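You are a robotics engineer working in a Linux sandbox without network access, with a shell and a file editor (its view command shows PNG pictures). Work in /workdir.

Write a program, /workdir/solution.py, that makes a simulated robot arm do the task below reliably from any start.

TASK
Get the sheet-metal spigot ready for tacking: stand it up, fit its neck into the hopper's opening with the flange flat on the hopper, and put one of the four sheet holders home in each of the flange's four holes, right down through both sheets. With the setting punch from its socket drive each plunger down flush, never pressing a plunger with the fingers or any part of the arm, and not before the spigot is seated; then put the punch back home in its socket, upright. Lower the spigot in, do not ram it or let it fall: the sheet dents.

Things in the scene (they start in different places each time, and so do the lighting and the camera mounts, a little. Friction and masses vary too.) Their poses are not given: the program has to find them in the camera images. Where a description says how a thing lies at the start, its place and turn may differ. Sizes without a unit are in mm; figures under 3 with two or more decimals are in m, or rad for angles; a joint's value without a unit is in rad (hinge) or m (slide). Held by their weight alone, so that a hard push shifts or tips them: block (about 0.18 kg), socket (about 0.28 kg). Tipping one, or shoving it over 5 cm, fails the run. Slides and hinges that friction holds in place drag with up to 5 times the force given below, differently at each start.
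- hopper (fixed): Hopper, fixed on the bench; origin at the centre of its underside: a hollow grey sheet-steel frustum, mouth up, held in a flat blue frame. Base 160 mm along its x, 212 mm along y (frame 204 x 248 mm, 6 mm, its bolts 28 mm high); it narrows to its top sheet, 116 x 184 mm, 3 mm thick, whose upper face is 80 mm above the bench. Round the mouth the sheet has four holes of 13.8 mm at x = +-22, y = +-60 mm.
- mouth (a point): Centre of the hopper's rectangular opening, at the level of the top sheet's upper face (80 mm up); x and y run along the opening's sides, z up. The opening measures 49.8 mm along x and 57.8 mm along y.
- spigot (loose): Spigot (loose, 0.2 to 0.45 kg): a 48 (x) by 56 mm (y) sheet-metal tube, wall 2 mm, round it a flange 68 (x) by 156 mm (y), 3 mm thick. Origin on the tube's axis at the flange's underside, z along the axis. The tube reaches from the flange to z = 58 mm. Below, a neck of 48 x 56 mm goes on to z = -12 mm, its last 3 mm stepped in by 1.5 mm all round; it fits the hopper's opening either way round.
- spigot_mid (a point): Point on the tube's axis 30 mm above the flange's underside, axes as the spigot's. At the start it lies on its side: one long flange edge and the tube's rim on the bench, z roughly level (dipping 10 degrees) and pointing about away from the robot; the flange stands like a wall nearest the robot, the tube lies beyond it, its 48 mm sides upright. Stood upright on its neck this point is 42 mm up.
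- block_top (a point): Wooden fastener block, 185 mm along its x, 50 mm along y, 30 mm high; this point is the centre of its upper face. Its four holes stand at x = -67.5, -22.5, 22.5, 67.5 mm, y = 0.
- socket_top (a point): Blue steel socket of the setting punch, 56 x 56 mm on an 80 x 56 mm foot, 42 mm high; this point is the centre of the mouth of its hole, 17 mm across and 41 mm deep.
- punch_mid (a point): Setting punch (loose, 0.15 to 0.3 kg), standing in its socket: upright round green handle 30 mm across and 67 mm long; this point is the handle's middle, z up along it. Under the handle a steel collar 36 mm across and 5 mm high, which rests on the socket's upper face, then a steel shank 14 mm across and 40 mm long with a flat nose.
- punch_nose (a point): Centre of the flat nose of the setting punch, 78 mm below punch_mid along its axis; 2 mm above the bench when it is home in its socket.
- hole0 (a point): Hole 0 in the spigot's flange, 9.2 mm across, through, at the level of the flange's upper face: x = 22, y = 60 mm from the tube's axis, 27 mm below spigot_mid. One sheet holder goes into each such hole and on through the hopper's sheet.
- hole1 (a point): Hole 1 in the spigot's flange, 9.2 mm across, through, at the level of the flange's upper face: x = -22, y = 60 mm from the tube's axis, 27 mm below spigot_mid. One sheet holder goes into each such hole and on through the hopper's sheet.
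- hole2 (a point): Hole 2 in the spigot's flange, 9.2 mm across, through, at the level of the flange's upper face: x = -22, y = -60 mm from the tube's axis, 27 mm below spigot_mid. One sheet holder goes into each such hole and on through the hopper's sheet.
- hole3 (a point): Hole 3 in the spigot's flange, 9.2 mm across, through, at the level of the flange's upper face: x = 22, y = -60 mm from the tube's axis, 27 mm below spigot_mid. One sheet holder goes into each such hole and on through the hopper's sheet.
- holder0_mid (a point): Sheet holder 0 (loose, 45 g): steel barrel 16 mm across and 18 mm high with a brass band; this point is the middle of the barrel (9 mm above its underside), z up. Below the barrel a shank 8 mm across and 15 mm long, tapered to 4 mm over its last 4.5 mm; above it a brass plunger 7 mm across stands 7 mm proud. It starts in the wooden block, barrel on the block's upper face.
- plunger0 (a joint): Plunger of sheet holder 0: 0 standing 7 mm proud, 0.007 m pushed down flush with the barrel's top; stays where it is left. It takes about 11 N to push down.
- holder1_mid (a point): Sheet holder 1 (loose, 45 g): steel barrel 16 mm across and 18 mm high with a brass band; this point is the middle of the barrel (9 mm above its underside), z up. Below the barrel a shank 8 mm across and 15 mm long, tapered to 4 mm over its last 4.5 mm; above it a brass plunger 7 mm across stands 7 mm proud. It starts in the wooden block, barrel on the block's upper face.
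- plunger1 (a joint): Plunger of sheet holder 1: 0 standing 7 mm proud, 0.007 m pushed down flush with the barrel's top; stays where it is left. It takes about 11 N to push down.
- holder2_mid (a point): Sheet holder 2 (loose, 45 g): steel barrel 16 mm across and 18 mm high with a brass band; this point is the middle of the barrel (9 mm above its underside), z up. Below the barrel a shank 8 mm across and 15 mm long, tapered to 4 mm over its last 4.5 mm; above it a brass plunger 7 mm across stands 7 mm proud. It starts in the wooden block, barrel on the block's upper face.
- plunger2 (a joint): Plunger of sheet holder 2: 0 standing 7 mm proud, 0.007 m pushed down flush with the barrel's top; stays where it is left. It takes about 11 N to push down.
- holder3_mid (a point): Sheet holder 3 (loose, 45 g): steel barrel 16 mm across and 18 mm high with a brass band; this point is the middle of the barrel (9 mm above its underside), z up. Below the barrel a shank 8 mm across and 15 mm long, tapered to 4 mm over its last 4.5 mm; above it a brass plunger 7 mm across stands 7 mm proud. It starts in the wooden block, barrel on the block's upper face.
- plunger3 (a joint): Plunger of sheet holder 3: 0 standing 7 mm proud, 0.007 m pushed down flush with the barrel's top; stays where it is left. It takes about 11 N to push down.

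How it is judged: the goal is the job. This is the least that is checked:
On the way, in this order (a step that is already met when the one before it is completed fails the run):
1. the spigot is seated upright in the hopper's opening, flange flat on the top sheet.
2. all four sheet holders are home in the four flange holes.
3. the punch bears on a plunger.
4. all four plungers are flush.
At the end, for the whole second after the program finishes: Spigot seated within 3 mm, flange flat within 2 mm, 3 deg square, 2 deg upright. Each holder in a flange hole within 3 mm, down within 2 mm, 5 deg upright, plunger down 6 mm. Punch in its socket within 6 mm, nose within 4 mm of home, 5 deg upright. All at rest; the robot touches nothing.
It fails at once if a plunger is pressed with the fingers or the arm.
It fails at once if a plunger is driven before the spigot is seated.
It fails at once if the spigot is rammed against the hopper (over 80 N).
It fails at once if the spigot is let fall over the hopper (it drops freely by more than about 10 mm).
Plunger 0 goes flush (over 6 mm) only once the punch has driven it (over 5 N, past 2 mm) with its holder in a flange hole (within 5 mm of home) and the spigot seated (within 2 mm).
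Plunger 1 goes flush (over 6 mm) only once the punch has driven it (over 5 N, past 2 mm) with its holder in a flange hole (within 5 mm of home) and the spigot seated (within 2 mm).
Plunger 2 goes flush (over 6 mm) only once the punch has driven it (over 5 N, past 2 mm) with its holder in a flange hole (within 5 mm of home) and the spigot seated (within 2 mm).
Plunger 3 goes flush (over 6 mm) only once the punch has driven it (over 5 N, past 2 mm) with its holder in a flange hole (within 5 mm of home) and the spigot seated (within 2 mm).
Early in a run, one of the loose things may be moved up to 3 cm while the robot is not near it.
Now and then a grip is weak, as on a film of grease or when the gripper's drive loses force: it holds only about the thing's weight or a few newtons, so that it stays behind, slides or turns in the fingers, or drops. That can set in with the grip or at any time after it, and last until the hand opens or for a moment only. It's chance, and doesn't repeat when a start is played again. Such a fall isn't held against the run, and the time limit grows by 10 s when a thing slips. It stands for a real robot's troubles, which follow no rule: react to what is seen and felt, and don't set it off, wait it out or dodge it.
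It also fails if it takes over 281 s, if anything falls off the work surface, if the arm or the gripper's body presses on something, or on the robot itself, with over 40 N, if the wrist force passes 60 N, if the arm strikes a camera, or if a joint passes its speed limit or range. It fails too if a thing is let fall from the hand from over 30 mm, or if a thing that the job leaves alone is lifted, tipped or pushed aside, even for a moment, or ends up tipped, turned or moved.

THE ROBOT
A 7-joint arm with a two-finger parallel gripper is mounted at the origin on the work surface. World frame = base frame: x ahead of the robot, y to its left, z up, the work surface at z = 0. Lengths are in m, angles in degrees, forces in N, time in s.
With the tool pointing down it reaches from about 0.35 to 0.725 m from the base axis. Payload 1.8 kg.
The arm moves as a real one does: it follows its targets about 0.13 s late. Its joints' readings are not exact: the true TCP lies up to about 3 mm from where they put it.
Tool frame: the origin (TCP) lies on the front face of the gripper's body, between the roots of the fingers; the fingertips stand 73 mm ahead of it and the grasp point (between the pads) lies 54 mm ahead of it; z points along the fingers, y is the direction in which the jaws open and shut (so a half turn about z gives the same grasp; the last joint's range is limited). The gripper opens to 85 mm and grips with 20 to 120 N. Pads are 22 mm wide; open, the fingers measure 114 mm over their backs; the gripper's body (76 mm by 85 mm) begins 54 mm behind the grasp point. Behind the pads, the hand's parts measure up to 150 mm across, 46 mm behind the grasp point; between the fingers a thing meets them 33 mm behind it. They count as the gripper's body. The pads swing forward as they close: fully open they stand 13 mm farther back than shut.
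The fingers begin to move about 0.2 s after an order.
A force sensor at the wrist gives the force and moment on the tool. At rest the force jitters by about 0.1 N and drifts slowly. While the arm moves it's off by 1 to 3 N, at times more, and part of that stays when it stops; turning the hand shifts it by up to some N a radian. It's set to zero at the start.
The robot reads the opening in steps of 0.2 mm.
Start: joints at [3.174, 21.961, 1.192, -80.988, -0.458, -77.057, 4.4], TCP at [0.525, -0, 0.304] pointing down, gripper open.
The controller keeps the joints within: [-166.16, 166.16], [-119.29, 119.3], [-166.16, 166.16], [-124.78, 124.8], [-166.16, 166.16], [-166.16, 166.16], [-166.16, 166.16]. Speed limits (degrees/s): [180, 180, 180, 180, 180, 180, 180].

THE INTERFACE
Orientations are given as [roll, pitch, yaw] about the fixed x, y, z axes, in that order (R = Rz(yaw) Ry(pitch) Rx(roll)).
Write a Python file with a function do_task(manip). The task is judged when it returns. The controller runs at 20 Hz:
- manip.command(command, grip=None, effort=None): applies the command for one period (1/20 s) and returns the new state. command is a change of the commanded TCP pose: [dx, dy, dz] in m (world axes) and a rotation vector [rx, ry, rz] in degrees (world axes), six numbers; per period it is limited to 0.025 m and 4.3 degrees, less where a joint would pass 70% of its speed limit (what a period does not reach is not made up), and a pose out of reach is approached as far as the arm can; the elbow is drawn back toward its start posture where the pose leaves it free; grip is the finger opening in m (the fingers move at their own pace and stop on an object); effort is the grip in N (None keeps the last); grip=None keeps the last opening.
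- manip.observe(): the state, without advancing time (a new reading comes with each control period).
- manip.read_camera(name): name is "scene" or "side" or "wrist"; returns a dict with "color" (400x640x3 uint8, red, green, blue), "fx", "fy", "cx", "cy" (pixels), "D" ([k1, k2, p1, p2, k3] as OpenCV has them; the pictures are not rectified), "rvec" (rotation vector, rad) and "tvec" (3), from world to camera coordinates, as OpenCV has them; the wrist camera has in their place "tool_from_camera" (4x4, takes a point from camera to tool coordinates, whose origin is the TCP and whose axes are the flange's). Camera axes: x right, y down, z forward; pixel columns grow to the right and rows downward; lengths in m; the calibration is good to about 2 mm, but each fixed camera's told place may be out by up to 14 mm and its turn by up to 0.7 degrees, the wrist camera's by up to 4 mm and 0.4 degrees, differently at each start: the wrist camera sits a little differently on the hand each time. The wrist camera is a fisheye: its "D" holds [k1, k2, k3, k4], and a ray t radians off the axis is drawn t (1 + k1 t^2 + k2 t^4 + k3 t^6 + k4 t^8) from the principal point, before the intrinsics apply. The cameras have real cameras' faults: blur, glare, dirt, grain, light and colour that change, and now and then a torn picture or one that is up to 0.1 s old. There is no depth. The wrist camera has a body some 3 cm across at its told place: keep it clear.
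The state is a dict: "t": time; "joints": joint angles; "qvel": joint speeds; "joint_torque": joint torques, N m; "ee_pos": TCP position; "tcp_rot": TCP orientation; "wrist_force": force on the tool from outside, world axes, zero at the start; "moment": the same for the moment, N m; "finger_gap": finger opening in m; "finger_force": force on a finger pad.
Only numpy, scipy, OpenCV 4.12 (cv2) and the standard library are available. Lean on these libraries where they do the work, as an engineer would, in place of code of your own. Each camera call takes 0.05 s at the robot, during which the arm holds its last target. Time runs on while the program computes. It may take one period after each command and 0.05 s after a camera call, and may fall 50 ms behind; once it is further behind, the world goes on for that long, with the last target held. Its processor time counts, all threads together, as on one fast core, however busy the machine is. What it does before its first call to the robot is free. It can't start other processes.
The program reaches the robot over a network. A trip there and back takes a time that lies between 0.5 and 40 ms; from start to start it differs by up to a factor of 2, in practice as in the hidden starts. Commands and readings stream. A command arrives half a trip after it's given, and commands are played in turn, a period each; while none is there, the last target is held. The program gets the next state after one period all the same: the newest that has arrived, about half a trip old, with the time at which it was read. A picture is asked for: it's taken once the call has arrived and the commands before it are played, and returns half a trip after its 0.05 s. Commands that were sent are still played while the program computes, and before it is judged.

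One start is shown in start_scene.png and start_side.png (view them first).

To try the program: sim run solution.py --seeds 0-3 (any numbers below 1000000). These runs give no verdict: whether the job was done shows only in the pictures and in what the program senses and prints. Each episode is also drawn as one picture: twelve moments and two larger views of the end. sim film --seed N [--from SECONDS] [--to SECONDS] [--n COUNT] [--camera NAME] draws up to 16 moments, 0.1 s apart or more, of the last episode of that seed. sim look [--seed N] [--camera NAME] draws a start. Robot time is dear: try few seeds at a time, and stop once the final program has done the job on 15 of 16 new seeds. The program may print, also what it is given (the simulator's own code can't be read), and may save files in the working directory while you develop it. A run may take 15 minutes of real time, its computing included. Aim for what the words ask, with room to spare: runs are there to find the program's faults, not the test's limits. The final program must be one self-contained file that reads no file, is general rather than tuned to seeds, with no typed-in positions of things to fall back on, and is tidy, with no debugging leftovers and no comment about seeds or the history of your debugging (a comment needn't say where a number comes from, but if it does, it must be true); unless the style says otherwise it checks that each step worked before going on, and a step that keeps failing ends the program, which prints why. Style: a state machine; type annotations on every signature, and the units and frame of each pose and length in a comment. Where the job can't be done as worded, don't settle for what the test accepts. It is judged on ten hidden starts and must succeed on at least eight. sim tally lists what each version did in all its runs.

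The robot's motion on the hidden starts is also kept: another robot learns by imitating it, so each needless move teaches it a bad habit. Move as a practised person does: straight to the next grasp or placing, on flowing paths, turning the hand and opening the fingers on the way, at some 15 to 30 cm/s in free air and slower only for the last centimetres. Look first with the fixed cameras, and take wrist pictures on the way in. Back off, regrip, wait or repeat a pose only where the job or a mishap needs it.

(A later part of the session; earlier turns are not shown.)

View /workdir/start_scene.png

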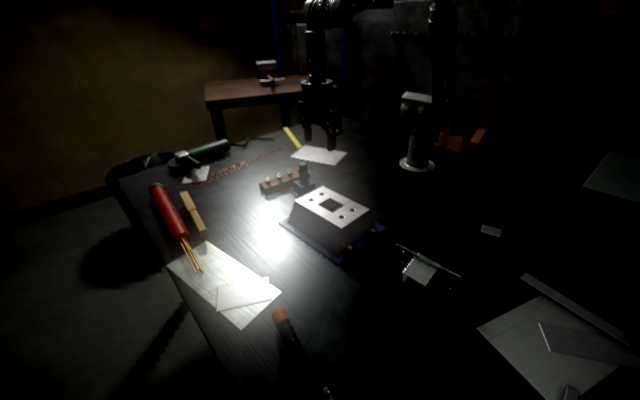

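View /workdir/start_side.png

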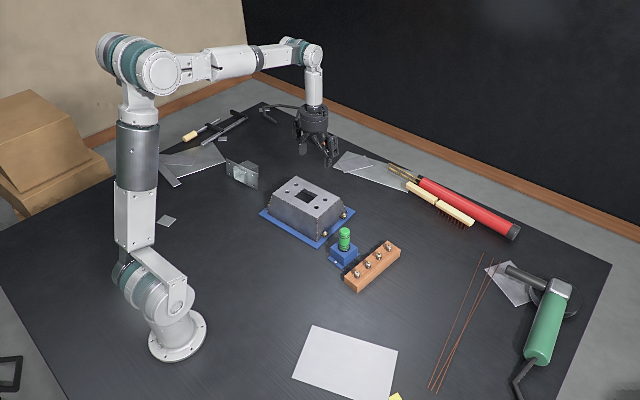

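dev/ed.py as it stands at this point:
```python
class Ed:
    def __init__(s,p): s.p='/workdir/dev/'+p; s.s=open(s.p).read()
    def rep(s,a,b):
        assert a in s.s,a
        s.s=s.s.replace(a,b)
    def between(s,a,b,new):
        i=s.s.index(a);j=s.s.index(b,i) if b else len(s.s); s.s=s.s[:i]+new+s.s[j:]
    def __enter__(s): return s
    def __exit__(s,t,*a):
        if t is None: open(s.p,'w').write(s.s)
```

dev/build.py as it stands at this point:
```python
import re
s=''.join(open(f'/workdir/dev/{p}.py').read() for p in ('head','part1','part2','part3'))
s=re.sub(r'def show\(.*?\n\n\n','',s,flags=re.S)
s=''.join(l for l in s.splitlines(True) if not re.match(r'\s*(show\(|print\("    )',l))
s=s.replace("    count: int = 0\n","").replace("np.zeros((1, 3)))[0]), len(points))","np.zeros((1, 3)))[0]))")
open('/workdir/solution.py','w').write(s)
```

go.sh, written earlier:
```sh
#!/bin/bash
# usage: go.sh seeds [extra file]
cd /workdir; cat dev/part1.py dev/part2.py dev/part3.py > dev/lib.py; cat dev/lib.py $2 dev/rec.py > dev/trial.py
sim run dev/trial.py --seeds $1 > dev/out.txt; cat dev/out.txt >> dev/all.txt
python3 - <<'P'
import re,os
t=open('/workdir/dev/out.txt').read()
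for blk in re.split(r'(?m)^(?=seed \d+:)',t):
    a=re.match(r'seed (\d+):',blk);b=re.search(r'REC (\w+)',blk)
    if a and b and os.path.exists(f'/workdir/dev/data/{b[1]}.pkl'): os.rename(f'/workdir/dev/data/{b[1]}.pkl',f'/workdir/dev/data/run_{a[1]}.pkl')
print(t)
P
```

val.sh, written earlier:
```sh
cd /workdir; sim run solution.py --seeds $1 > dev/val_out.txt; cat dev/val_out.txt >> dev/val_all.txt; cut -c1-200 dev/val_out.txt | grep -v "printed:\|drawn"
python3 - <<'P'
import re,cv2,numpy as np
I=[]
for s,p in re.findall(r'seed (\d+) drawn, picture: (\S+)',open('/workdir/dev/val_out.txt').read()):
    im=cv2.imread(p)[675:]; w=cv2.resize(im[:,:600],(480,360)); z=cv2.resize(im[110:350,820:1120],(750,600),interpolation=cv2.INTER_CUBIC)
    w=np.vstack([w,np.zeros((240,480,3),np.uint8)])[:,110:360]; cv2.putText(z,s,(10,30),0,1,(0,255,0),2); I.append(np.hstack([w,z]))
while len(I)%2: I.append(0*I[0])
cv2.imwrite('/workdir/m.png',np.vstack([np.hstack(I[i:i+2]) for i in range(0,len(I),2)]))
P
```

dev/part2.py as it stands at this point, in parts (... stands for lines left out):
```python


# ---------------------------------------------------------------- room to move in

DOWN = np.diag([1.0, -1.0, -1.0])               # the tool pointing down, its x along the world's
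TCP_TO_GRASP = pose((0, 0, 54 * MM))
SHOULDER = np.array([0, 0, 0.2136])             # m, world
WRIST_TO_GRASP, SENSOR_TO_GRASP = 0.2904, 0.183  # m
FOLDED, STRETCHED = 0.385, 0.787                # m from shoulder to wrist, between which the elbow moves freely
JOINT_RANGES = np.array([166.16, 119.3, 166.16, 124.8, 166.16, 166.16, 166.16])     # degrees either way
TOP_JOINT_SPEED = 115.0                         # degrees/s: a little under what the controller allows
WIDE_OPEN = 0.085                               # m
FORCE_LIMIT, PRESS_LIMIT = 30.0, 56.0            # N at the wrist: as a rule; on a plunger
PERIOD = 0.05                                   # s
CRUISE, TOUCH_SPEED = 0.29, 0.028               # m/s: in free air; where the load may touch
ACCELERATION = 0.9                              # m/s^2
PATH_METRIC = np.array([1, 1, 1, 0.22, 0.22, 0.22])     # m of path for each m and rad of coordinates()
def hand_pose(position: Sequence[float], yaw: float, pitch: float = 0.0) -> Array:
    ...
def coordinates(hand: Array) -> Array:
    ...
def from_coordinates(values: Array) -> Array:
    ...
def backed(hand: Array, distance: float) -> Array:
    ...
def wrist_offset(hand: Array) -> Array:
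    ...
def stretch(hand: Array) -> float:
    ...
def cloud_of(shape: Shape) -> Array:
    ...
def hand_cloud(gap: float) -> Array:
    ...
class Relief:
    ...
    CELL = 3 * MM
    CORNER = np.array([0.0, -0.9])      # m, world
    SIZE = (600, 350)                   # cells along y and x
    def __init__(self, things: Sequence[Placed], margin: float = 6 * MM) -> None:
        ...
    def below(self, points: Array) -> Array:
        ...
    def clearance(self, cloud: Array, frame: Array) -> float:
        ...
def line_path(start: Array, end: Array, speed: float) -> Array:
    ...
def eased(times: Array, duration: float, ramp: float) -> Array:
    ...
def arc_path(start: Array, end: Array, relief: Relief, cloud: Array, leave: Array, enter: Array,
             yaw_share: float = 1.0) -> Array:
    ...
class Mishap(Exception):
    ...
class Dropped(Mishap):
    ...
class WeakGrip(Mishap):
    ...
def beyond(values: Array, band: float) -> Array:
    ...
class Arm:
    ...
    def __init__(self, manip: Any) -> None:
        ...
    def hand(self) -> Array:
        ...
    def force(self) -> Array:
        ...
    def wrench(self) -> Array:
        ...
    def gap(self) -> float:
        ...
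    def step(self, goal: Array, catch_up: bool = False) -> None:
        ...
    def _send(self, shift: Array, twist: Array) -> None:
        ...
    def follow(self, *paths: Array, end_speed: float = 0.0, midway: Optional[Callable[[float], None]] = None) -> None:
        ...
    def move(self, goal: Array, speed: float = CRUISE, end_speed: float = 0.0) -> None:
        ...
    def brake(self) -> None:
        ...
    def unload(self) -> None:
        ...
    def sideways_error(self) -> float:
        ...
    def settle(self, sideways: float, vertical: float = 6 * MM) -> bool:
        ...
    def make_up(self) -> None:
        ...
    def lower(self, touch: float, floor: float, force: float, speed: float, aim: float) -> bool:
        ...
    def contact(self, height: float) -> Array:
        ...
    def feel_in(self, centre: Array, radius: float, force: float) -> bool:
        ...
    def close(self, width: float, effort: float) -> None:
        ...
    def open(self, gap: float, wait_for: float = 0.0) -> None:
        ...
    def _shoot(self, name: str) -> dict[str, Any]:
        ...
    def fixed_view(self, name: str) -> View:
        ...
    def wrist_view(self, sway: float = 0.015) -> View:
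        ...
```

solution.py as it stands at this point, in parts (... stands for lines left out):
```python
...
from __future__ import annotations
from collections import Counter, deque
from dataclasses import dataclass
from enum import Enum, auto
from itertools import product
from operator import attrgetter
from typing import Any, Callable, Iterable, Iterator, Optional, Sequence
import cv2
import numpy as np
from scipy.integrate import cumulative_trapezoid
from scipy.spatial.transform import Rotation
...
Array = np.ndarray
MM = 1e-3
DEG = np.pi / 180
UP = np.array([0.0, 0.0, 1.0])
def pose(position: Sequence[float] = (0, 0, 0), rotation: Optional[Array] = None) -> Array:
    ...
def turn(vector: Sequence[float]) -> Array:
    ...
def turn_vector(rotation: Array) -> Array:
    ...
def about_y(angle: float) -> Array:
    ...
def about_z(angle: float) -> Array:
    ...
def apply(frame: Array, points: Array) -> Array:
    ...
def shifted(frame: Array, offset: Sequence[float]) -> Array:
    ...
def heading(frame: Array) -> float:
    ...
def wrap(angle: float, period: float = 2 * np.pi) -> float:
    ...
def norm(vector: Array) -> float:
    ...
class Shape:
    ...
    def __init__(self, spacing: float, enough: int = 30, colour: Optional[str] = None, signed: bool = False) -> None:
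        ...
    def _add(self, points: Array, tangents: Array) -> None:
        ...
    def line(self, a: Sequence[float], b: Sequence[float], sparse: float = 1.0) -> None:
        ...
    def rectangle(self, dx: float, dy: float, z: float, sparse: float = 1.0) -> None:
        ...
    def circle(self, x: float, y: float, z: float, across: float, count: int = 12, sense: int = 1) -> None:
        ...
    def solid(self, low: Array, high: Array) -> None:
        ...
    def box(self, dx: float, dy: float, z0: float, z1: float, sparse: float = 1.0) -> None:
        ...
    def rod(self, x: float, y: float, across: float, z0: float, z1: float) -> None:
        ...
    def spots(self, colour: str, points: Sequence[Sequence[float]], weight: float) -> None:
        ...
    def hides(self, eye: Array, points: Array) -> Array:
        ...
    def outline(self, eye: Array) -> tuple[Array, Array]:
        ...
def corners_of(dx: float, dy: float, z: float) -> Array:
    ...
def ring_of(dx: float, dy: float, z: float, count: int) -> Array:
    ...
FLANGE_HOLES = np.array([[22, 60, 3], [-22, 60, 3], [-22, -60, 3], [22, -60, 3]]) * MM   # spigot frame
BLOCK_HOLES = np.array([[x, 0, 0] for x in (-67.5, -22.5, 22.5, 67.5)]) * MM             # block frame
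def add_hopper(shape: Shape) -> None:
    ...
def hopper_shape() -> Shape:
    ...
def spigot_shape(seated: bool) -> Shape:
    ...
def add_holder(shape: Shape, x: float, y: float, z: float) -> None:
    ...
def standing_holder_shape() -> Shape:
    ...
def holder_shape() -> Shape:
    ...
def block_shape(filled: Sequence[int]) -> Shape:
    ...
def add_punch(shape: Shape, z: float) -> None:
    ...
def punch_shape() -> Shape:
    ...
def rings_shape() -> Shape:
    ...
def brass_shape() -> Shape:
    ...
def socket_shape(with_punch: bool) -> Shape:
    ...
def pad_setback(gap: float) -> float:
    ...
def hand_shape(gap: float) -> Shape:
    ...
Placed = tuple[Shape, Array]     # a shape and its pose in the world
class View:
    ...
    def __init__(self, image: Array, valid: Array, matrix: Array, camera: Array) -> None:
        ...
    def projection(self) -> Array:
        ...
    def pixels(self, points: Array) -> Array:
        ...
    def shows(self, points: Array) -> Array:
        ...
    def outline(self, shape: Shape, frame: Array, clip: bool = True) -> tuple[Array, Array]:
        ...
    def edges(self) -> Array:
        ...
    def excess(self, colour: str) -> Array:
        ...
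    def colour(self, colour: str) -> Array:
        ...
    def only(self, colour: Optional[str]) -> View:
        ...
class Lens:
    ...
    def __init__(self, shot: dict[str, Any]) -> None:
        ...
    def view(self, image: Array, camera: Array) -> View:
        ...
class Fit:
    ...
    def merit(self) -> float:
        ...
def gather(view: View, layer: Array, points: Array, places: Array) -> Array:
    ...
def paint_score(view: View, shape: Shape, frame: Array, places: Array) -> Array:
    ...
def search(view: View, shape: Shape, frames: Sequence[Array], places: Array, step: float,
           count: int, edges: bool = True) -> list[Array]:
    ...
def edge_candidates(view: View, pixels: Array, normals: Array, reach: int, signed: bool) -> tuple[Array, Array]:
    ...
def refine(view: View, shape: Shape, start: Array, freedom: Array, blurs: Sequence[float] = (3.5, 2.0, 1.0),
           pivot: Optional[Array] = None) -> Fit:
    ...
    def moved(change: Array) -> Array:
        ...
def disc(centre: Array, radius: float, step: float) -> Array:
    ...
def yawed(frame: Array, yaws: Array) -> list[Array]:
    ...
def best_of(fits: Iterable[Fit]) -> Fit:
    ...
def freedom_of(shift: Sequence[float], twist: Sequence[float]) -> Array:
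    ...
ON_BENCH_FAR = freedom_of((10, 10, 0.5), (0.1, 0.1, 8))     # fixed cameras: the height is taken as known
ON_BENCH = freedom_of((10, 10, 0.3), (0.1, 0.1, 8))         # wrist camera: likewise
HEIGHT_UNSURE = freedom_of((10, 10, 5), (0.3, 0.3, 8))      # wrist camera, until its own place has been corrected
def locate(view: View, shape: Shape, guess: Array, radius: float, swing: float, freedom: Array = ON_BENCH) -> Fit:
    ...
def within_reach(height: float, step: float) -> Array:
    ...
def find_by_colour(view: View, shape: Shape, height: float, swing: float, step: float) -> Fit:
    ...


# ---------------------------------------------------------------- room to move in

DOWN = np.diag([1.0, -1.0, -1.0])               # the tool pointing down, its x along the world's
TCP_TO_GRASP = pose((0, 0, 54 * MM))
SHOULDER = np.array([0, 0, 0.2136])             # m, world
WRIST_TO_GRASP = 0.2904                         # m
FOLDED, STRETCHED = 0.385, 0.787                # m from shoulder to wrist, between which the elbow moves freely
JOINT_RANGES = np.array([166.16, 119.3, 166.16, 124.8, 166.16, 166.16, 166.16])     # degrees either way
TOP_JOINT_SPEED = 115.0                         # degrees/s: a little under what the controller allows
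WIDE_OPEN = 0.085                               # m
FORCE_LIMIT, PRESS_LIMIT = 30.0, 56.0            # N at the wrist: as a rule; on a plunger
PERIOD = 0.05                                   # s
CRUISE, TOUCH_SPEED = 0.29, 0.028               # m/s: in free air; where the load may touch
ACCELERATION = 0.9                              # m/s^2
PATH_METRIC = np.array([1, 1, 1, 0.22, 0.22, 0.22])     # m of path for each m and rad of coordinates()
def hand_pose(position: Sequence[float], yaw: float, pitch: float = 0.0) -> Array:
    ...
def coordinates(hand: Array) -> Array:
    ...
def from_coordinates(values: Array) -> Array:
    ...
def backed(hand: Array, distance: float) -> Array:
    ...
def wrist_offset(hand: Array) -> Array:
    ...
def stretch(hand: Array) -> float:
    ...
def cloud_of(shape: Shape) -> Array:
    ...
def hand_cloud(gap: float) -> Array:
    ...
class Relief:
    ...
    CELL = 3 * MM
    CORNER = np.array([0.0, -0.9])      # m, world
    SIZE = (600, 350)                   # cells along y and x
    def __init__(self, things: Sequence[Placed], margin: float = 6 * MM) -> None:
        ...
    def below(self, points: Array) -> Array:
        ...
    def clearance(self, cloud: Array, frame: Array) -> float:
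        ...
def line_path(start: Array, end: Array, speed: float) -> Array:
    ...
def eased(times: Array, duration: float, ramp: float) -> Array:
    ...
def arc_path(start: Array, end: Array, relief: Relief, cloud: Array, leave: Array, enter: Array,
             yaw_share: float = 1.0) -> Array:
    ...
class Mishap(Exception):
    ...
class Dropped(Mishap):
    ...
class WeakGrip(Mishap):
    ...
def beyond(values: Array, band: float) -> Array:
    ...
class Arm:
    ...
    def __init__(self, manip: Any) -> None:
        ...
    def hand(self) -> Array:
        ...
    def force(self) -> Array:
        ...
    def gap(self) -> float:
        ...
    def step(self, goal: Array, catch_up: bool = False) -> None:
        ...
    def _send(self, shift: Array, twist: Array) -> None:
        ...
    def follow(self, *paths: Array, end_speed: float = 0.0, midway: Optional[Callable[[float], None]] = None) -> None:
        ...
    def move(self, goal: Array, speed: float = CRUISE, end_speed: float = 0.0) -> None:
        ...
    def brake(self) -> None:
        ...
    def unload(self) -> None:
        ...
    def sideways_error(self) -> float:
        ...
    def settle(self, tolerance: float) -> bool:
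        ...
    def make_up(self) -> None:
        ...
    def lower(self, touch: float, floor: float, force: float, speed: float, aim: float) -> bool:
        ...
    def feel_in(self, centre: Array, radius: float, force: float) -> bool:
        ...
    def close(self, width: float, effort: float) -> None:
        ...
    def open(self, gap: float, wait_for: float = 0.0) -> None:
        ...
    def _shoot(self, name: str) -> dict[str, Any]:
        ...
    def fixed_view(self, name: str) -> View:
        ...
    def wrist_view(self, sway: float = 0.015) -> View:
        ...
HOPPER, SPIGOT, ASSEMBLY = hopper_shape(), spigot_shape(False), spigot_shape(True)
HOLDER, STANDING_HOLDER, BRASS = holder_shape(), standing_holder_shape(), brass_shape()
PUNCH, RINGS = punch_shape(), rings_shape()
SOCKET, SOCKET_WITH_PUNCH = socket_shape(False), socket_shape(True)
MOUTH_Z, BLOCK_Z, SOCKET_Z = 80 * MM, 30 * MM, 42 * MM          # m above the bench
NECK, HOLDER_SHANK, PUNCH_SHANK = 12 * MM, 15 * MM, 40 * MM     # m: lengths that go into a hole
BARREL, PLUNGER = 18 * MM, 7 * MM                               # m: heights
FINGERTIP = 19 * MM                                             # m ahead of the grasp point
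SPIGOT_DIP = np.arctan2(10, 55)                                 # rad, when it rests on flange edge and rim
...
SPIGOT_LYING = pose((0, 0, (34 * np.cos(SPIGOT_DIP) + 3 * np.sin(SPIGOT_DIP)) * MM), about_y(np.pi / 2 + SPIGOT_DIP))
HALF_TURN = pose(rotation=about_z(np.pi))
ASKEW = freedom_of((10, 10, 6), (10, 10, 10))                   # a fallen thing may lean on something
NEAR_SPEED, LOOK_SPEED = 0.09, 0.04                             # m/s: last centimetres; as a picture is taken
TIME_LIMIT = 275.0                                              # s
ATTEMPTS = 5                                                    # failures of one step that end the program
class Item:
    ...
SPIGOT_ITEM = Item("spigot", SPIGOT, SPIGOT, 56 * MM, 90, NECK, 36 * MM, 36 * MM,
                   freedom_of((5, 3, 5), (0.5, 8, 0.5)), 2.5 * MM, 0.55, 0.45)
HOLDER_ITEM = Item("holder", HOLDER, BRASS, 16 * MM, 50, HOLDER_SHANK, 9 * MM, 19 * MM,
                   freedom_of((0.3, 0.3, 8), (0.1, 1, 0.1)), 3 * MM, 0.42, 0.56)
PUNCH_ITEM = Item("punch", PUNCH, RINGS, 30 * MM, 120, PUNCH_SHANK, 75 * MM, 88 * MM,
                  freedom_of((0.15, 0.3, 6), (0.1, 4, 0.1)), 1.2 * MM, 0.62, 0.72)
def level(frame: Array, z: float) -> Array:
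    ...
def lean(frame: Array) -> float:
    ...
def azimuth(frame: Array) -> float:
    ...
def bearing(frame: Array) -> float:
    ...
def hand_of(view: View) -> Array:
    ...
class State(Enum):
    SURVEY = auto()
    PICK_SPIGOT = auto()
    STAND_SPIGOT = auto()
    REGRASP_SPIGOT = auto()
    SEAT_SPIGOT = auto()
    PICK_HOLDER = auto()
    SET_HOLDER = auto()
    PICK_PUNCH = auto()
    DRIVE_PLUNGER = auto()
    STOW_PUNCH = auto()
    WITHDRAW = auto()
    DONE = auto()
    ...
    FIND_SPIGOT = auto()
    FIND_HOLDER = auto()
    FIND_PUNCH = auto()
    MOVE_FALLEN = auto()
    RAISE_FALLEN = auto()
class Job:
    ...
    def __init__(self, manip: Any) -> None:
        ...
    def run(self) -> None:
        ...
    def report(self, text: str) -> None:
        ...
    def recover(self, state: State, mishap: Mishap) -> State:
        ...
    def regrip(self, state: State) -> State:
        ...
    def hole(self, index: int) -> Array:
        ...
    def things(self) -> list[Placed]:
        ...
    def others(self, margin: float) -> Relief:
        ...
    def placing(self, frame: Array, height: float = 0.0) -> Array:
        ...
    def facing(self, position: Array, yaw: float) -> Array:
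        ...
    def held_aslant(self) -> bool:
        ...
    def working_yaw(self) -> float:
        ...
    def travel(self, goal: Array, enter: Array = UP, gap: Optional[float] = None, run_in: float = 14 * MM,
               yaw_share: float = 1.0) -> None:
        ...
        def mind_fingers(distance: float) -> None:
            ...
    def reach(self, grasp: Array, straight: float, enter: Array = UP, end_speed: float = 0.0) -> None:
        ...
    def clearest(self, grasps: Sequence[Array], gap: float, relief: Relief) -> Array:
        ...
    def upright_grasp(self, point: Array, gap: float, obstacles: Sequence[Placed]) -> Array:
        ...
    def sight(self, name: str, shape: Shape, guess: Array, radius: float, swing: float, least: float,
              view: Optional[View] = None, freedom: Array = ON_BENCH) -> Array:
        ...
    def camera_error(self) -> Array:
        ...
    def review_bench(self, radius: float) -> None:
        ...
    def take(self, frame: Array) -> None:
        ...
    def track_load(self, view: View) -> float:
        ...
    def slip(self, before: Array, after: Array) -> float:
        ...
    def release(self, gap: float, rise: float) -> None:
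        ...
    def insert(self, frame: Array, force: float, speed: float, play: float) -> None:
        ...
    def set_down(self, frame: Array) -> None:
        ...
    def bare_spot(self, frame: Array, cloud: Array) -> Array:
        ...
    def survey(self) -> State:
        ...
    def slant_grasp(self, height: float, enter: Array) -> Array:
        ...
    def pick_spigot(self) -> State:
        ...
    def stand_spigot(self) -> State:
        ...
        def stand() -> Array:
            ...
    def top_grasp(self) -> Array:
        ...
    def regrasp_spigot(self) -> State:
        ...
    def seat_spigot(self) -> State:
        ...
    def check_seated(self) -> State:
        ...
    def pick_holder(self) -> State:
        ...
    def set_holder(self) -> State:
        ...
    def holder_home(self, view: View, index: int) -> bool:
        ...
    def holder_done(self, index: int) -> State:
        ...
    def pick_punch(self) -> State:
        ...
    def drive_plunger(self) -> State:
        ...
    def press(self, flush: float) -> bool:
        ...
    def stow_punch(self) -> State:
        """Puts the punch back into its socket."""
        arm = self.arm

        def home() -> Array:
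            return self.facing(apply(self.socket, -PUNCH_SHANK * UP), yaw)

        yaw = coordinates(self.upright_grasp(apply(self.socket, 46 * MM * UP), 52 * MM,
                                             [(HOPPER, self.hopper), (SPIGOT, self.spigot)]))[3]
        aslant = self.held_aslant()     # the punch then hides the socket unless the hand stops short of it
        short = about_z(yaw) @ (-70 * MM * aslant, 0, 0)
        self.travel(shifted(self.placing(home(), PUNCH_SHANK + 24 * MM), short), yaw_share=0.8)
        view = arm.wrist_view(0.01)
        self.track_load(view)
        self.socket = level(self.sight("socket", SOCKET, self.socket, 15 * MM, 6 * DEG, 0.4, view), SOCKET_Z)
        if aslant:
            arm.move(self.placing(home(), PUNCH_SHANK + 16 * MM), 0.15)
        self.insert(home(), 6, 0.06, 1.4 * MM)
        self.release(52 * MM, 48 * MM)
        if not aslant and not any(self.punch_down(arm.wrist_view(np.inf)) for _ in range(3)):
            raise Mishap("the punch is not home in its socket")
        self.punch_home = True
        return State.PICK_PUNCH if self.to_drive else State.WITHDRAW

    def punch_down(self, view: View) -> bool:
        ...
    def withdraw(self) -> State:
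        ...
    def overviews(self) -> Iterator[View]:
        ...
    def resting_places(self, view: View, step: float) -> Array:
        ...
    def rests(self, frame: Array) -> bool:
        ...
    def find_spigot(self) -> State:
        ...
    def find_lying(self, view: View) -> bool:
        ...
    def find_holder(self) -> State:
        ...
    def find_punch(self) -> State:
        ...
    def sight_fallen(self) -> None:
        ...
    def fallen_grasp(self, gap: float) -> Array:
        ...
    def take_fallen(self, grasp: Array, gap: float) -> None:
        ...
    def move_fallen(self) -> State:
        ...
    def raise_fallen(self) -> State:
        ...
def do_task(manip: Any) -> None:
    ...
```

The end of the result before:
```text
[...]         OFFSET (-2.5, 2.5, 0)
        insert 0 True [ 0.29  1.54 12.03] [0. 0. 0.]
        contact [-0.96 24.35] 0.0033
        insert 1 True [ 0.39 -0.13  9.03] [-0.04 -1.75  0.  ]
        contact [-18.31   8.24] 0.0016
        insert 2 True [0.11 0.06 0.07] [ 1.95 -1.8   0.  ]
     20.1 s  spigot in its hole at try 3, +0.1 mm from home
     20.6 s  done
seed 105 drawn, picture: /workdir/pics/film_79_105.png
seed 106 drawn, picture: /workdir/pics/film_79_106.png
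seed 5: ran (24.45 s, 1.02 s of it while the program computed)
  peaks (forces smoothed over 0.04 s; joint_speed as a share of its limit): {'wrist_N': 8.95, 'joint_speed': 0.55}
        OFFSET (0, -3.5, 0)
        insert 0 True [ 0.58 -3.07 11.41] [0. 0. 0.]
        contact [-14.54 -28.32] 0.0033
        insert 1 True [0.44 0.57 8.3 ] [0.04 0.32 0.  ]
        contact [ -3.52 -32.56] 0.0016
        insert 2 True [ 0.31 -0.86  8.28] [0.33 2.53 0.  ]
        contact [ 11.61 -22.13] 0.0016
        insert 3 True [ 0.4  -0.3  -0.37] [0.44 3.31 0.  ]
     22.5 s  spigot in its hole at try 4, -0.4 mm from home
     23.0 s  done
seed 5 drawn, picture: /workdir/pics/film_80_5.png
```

```bash
cd /workdir; cat > dev/round_off.py <<'P'

_ins=Job.insert
def _ins2(self,frame,*a):
    off=(0,0,0) if self.item is SPIGOT_ITEM else [(2,-2,0),(0,0,0),(0,-3.6,0),(0,0,0),(3.6,0,0)][len(self.to_fill)]; print("    OFFSET",off)
    _ins(self,shifted(frame,np.array(off)*MM),*a)
Job.insert=_ins2
P
bash dev/go.sh 106 dev/round_off.py | cut -c1-170 | grep "seed\|OFFSET\|insert\|contact\|felt\| s  \|peaks\|Error\|MAKE"
```

```text
seed 106: ran (85.87 s, 2.37 s of it while the program computed)
  peaks (forces smoothed over 0.04 s; joint_speed as a share of its limit): {'wrist_N': 21.2, 'joint_speed': 0.47}
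        OFFSET (0, 0, 0)
        insert 0 True [ 0.46 -0.04  0.07] [0. 0. 0.]
     16.6 s  spigot in its hole at try 1, +0.1 mm from home
        OFFSET (3.6, 0, 0)
        insert 0 True [-0.38  0.06 -0.16] [0. 0. 0.]
     25.8 s  holder in its hole at try 1, -0.2 mm from home
        OFFSET (0, 0, 0)
        insert 0 True [ 0.03  0.48 -0.17] [0. 0. 0.]
     33.8 s  holder in its hole at try 1, -0.2 mm from home
        OFFSET (0, -3.6, 0)
        insert 0 True [ 0.04 -0.12 14.15] [0. 0. 0.]
        insert 1 True [ 1.61 -0.35 14.78] [4. 0. 0.]
        felt in True [-5.32  4.5   0.07]
     50.2 s  holder in its hole at try 2, -0.0 mm from home
        OFFSET (0, 0, 0)
        insert 0 True [ 0.03 -0.04  0.  ] [0. 0. 0.]
     59.1 s  holder in its hole at try 1, -0.1 mm from home
     67.0 s  plunger stopped after 7.3 mm, -0.5 mm from flush
     69.5 s  plunger stopped after 7.3 mm, -0.3 mm from flush
     72.5 s  plunger stopped after 7.2 mm, -0.3 mm from flush
     75.0 s  plunger stopped after 7.2 mm, -0.5 mm from flush
        OFFSET (2, -2, 0)
        insert 0 True [ 0.43 -0.49 39.61] [0. 0. 0.]
        felt in True [ 6.29  0.44 -0.  ]
     82.8 s  punch in its hole at try 1, -0.1 mm from home
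     83.3 s  STOW_PUNCH: the punch is not home in its socket
     84.6 s  done
seed 106 drawn, picture: /workdir/pics/film_81_106.png
```

```bash
cd /workdir/dev && python3 - <<'P'
from ed import Ed
with Ed('part3.py') as e:
    e.rep('''        self.insert(home(), 6, 0.06, 1.4 * MM)
''','''        self.insert(home(), 6, 0.06, 1.4 * MM)
        self.socket = pose((*(arm.hand @ self.held)[:2, 3], SOCKET_Z), self.socket[:3, :3])     # it may have given way
''')
with Ed('part2.py') as e:
    e.rep('''WRIST_TO_GRASP, SENSOR_TO_GRASP = 0.2904, 0.183  # m
''','''WRIST_TO_GRASP = 0.2904                         # m
SENSOR_TO_GRASP = 0.183                         # m, from the point that the wrist's moment is taken about
''')
P
python3 build.py; cd /workdir; awk 'length>120' solution.py; python3 -m pyflakes solution.py 2>&1 | head; cat > dev/v.sh <<'P'
bash /workdir/dev/val.sh $1 | awk '/plunger stopped after 7\.[0-5] mm, [-+]0\.[0-7]/{p++;next} /at try 1, [-+]0\./{h++;next} /^seed|run$/{if(p+h)print "     (normal: "h" insertions, "p" plungers)";p=h=0} {print}'
P
echo "=== VERSION B" >> dev/val_all.txt; bash dev/v.sh 110-113
```

```text
seed 110: ran (75.51 s, 2.18 s of it while the program computed)
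  peaks (forces smoothed over 0.04 s; joint_speed as a share of its limit): {'wrist_N': 22.81, 'joint_speed': 0.6}
     74.2 s  done
     (normal: 6 insertions, 4 plungers)
seed 111: ran (78.97 s, 2.15 s of it while the program computed)
  peaks (forces smoothed over 0.04 s; joint_speed as a share of its limit): {'wrist_N': 22.5, 'joint_speed': 0.53}
     23.7 s  SET_HOLDER: the grip has gone weak
     33.2 s  SET_HOLDER: the grip has gone weak
     77.7 s  done
     (normal: 6 insertions, 4 plungers)
seed 112: ran (73.38 s, 2.27 s of it while the program computed)
  peaks (forces smoothed over 0.04 s; joint_speed as a share of its limit): {'wrist_N': 26.99, 'joint_speed': 0.5}
     72.1 s  done
     (normal: 6 insertions, 4 plungers)
seed 113: ran (111.36 s, 2.38 s of it while the program computed)
  peaks (forces smoothed over 0.04 s; joint_speed as a share of its limit): {'wrist_N': 21.66, 'joint_speed': 0.62}
     60.3 s  SET_HOLDER: the holder does not go into its hole
    110.0 s  done
     (normal: 6 insertions, 4 plungers)
4 run
```

View /workdir/m.png

```bash
cd /workdir; grep -A22 "^seed 113: ran" dev/val_out.txt; sim film --seed 113 --from 20 --to 34 --n 12 --camera wrist
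```

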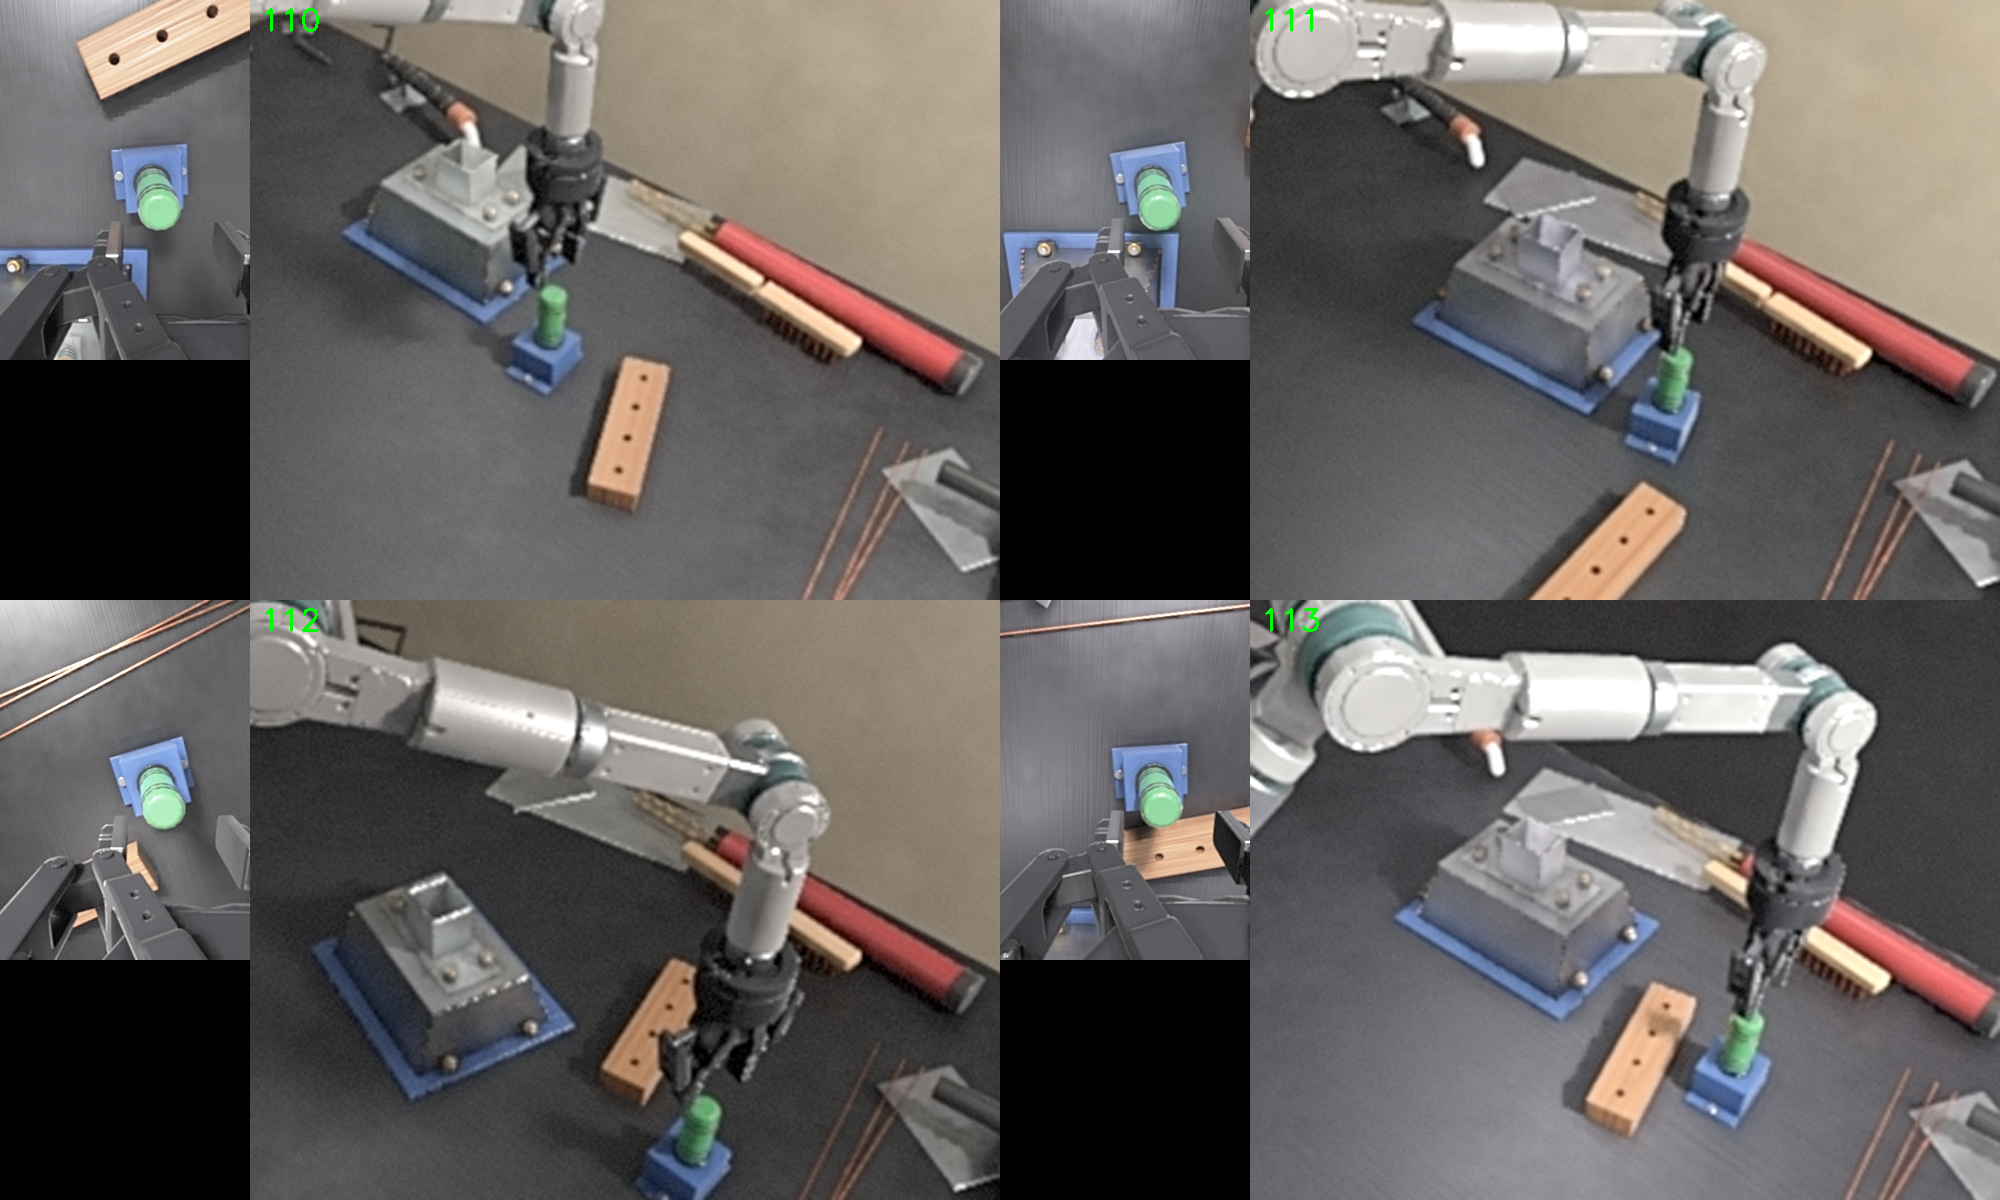

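```text
seed 113: ran (111.36 s, 2.38 s of it while the program computed)
  peaks (forces smoothed over 0.04 s; joint_speed as a share of its limit): {'wrist_N': 21.66, 'joint_speed': 0.62}
  printed:
     16.6 s  spigot in its hole at try 1, -0.3 mm from home
     60.3 s  SET_HOLDER: the holder does not go into its hole
     63.7 s  holder in its hole at try 1, -0.2 mm from home
     71.6 s  holder in its hole at try 1, -0.3 mm from home
     79.7 s  holder in its hole at try 1, -0.2 mm from home
     87.8 s  holder in its hole at try 1, -0.1 mm from home
     96.2 s  plunger stopped after 7.2 mm, -0.2 mm from flush
     98.7 s  plunger stopped after 7.3 mm, -0.1 mm from flush
    101.7 s  plunger stopped after 7.2 mm, -0.1 mm from flush
    104.3 s  plunger stopped after 7.3 mm, -0.2 mm from flush
    109.0 s  punch in its hole at try 1, -0.1 mm from home
    110.0 s  done
seed 110 drawn, picture: /workdir/pics/film_85_110.png
seed 111 drawn, picture: /workdir/pics/film_85_111.png
seed 112 drawn, picture: /workdir/pics/film_85_112.png
seed 113 drawn, picture: /workdir/pics/film_85_113.png
4 run
picture: /workdir/pics/part_2_113.png
```

View /workdir/pics/part_2_113.png

```bash
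cd /workdir; cat > dev/one_holder.py <<'P'

_hd=Job.holder_done
Job.holder_done=lambda self,i: State.DONE
TIME_LIMIT=30
P
bash dev/go.sh 113 dev/one_holder.py | cut -c1-170 | tail -45
```

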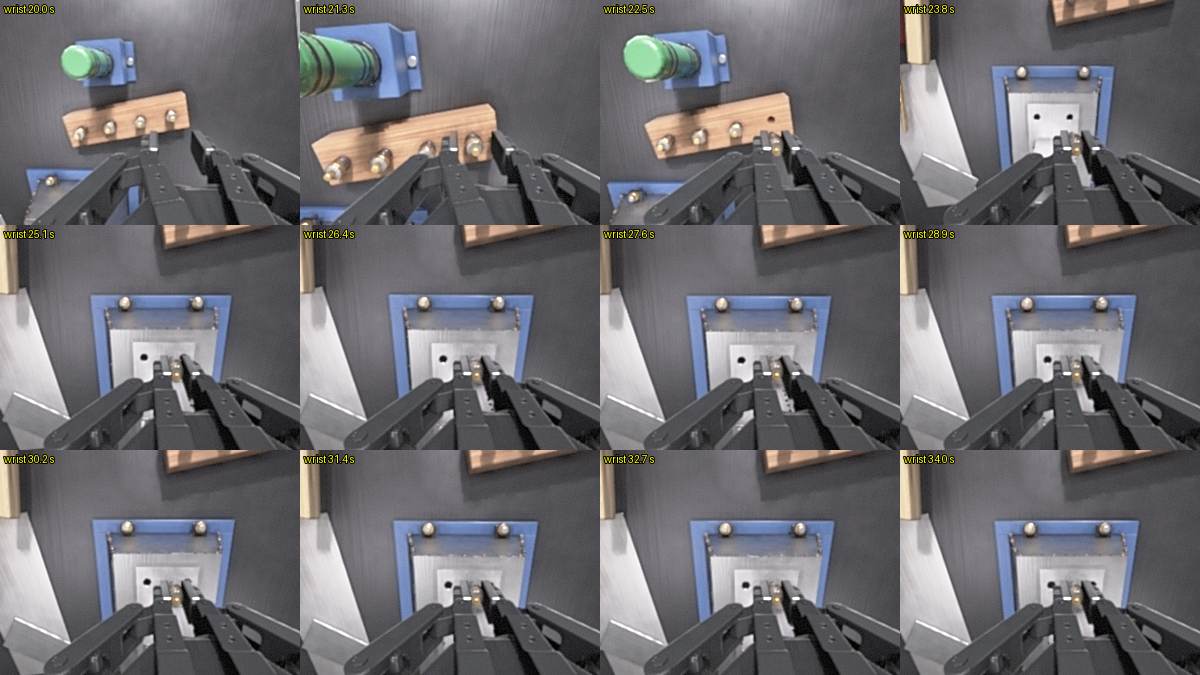

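```text
seed 113: ran (27.62 s, 1.36 s of it while the program computed)
  peaks (forces smoothed over 0.04 s; joint_speed as a share of its limit): {'wrist_N': 12.9, 'joint_speed': 0.62}
  printed:
        0.0 SURVEY
        hopper first [619.6 -15.3  80. ] [-0.   0.   4.4] m0.94 n152 p0.81
        hopper start [ 9.8 -4.5 -0.7] [-0.1  0.  -0.6] m0.94 n132 p0.67
        block first [ 548.8 -248.7   30. ] [ 0.  -0.  15.6] m0.62 n160 p1.00
        socket first [ 583.2 -331.2   42. ] [0.  0.  8.7] m0.72 n104 p1.41
        spigot first [395. 244.  34.] [ 18.9  99.  -15.8] m0.68 n97 p0.00
        0.1 PICK_SPIGOT
        lying spigot [ 0.5  2.9 -4.8] [-0.1  0.3 -1.2] m0.61 n281 p0.00
        taken [-1.2 -1.2 -4.1] [-0.1  0.1  0. ] m0.55 n146 p0.00
        4.5 STAND_SPIGOT
        load [-0.1 -0.4 -0.6] [-0.3 -0.1  0. ] m0.61 n144 p0.00
        set down [441.29 228.34  13.69] [ 76.  63. -25. -96. -42. -69. 146.]
        9.8 REGRASP_SPIGOT
        standing spigot [ 2.4 -5.5 -1.8] [ 0.3  0.5 -0.2] m0.67 n228 p0.00
        taken [-1.5 -1.1 -1.9] [ 0.   0.5 -0. ] m0.68 n208 p0.00
        camera [-0.   -1.55 -1.86]
        11.0 SEAT_SPIGOT
        load [0.1 0.  0.3] [ 0.1 -0.7 -0.2] m0.59 n205 p0.00
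        hopper [-0.3  2.3 -0.2] [-0.   0.1 -0. ] m0.88 n86 p0.50
        load [ 0.1 -0.1  0.2] [ 0.1 -0.6 -0.2] m0.62 n204 p0.00
        closer [0.  0.3 0.1] [-0.   0.   0.1] m0.91 n65 p0.50
        insert 0 True [-0.05 -0.03 -0.31] [0. 0. 0.]
     16.5 s  spigot in its hole at try 1, -0.3 mm from home
        seated spigot [-0.6 -0.9 -0.8] [ 0.1 -0.  -0.2] m0.59 n215 p0.00
        block afar [-0.3  2.6  0. ] [ 0. -0. -0.] m0.63 n158 p1.00
        socket afar [-0.   2.7 -0. ] [ 0.   0.  -0.5] m0.73 n103 p1.40
        17.0 PICK_HOLDER
        block [-7.3 -4.5 -0.5] [ 0.   0.1 -0.7] m0.57 n307 p1.00
        taken [ 0.5 -0.2 -0. ] [-0.  0.  0.] m0.48 n34 p1.00
        21.6 SET_HOLDER
        load [ 0.   0.1 -0.4] [0.1 0.  0. ] m0.48 n35 p1.00
        flange [-4.2 -4.3 -0.3] [ 0. -0.  0.] m0.73 n135 p0.00
        alone [-0.2 -0.1 -0.2] [ 0. -0.  0.] m0.44 n75 p0.00
        insert 0 True [ 0.05  0.03 -0.19] [0. 0. 0.]
     25.9 s  holder in its hole at try 1, -0.2 mm from home
        home [-0.3 -0.6 -2.6] [-0. -0.  0.] m0.46 n60 p1.00
     26.3 s  done
    REC re5e8ea
seed 113 drawn, picture: /workdir/pics/film_86_113.png
1 run
```

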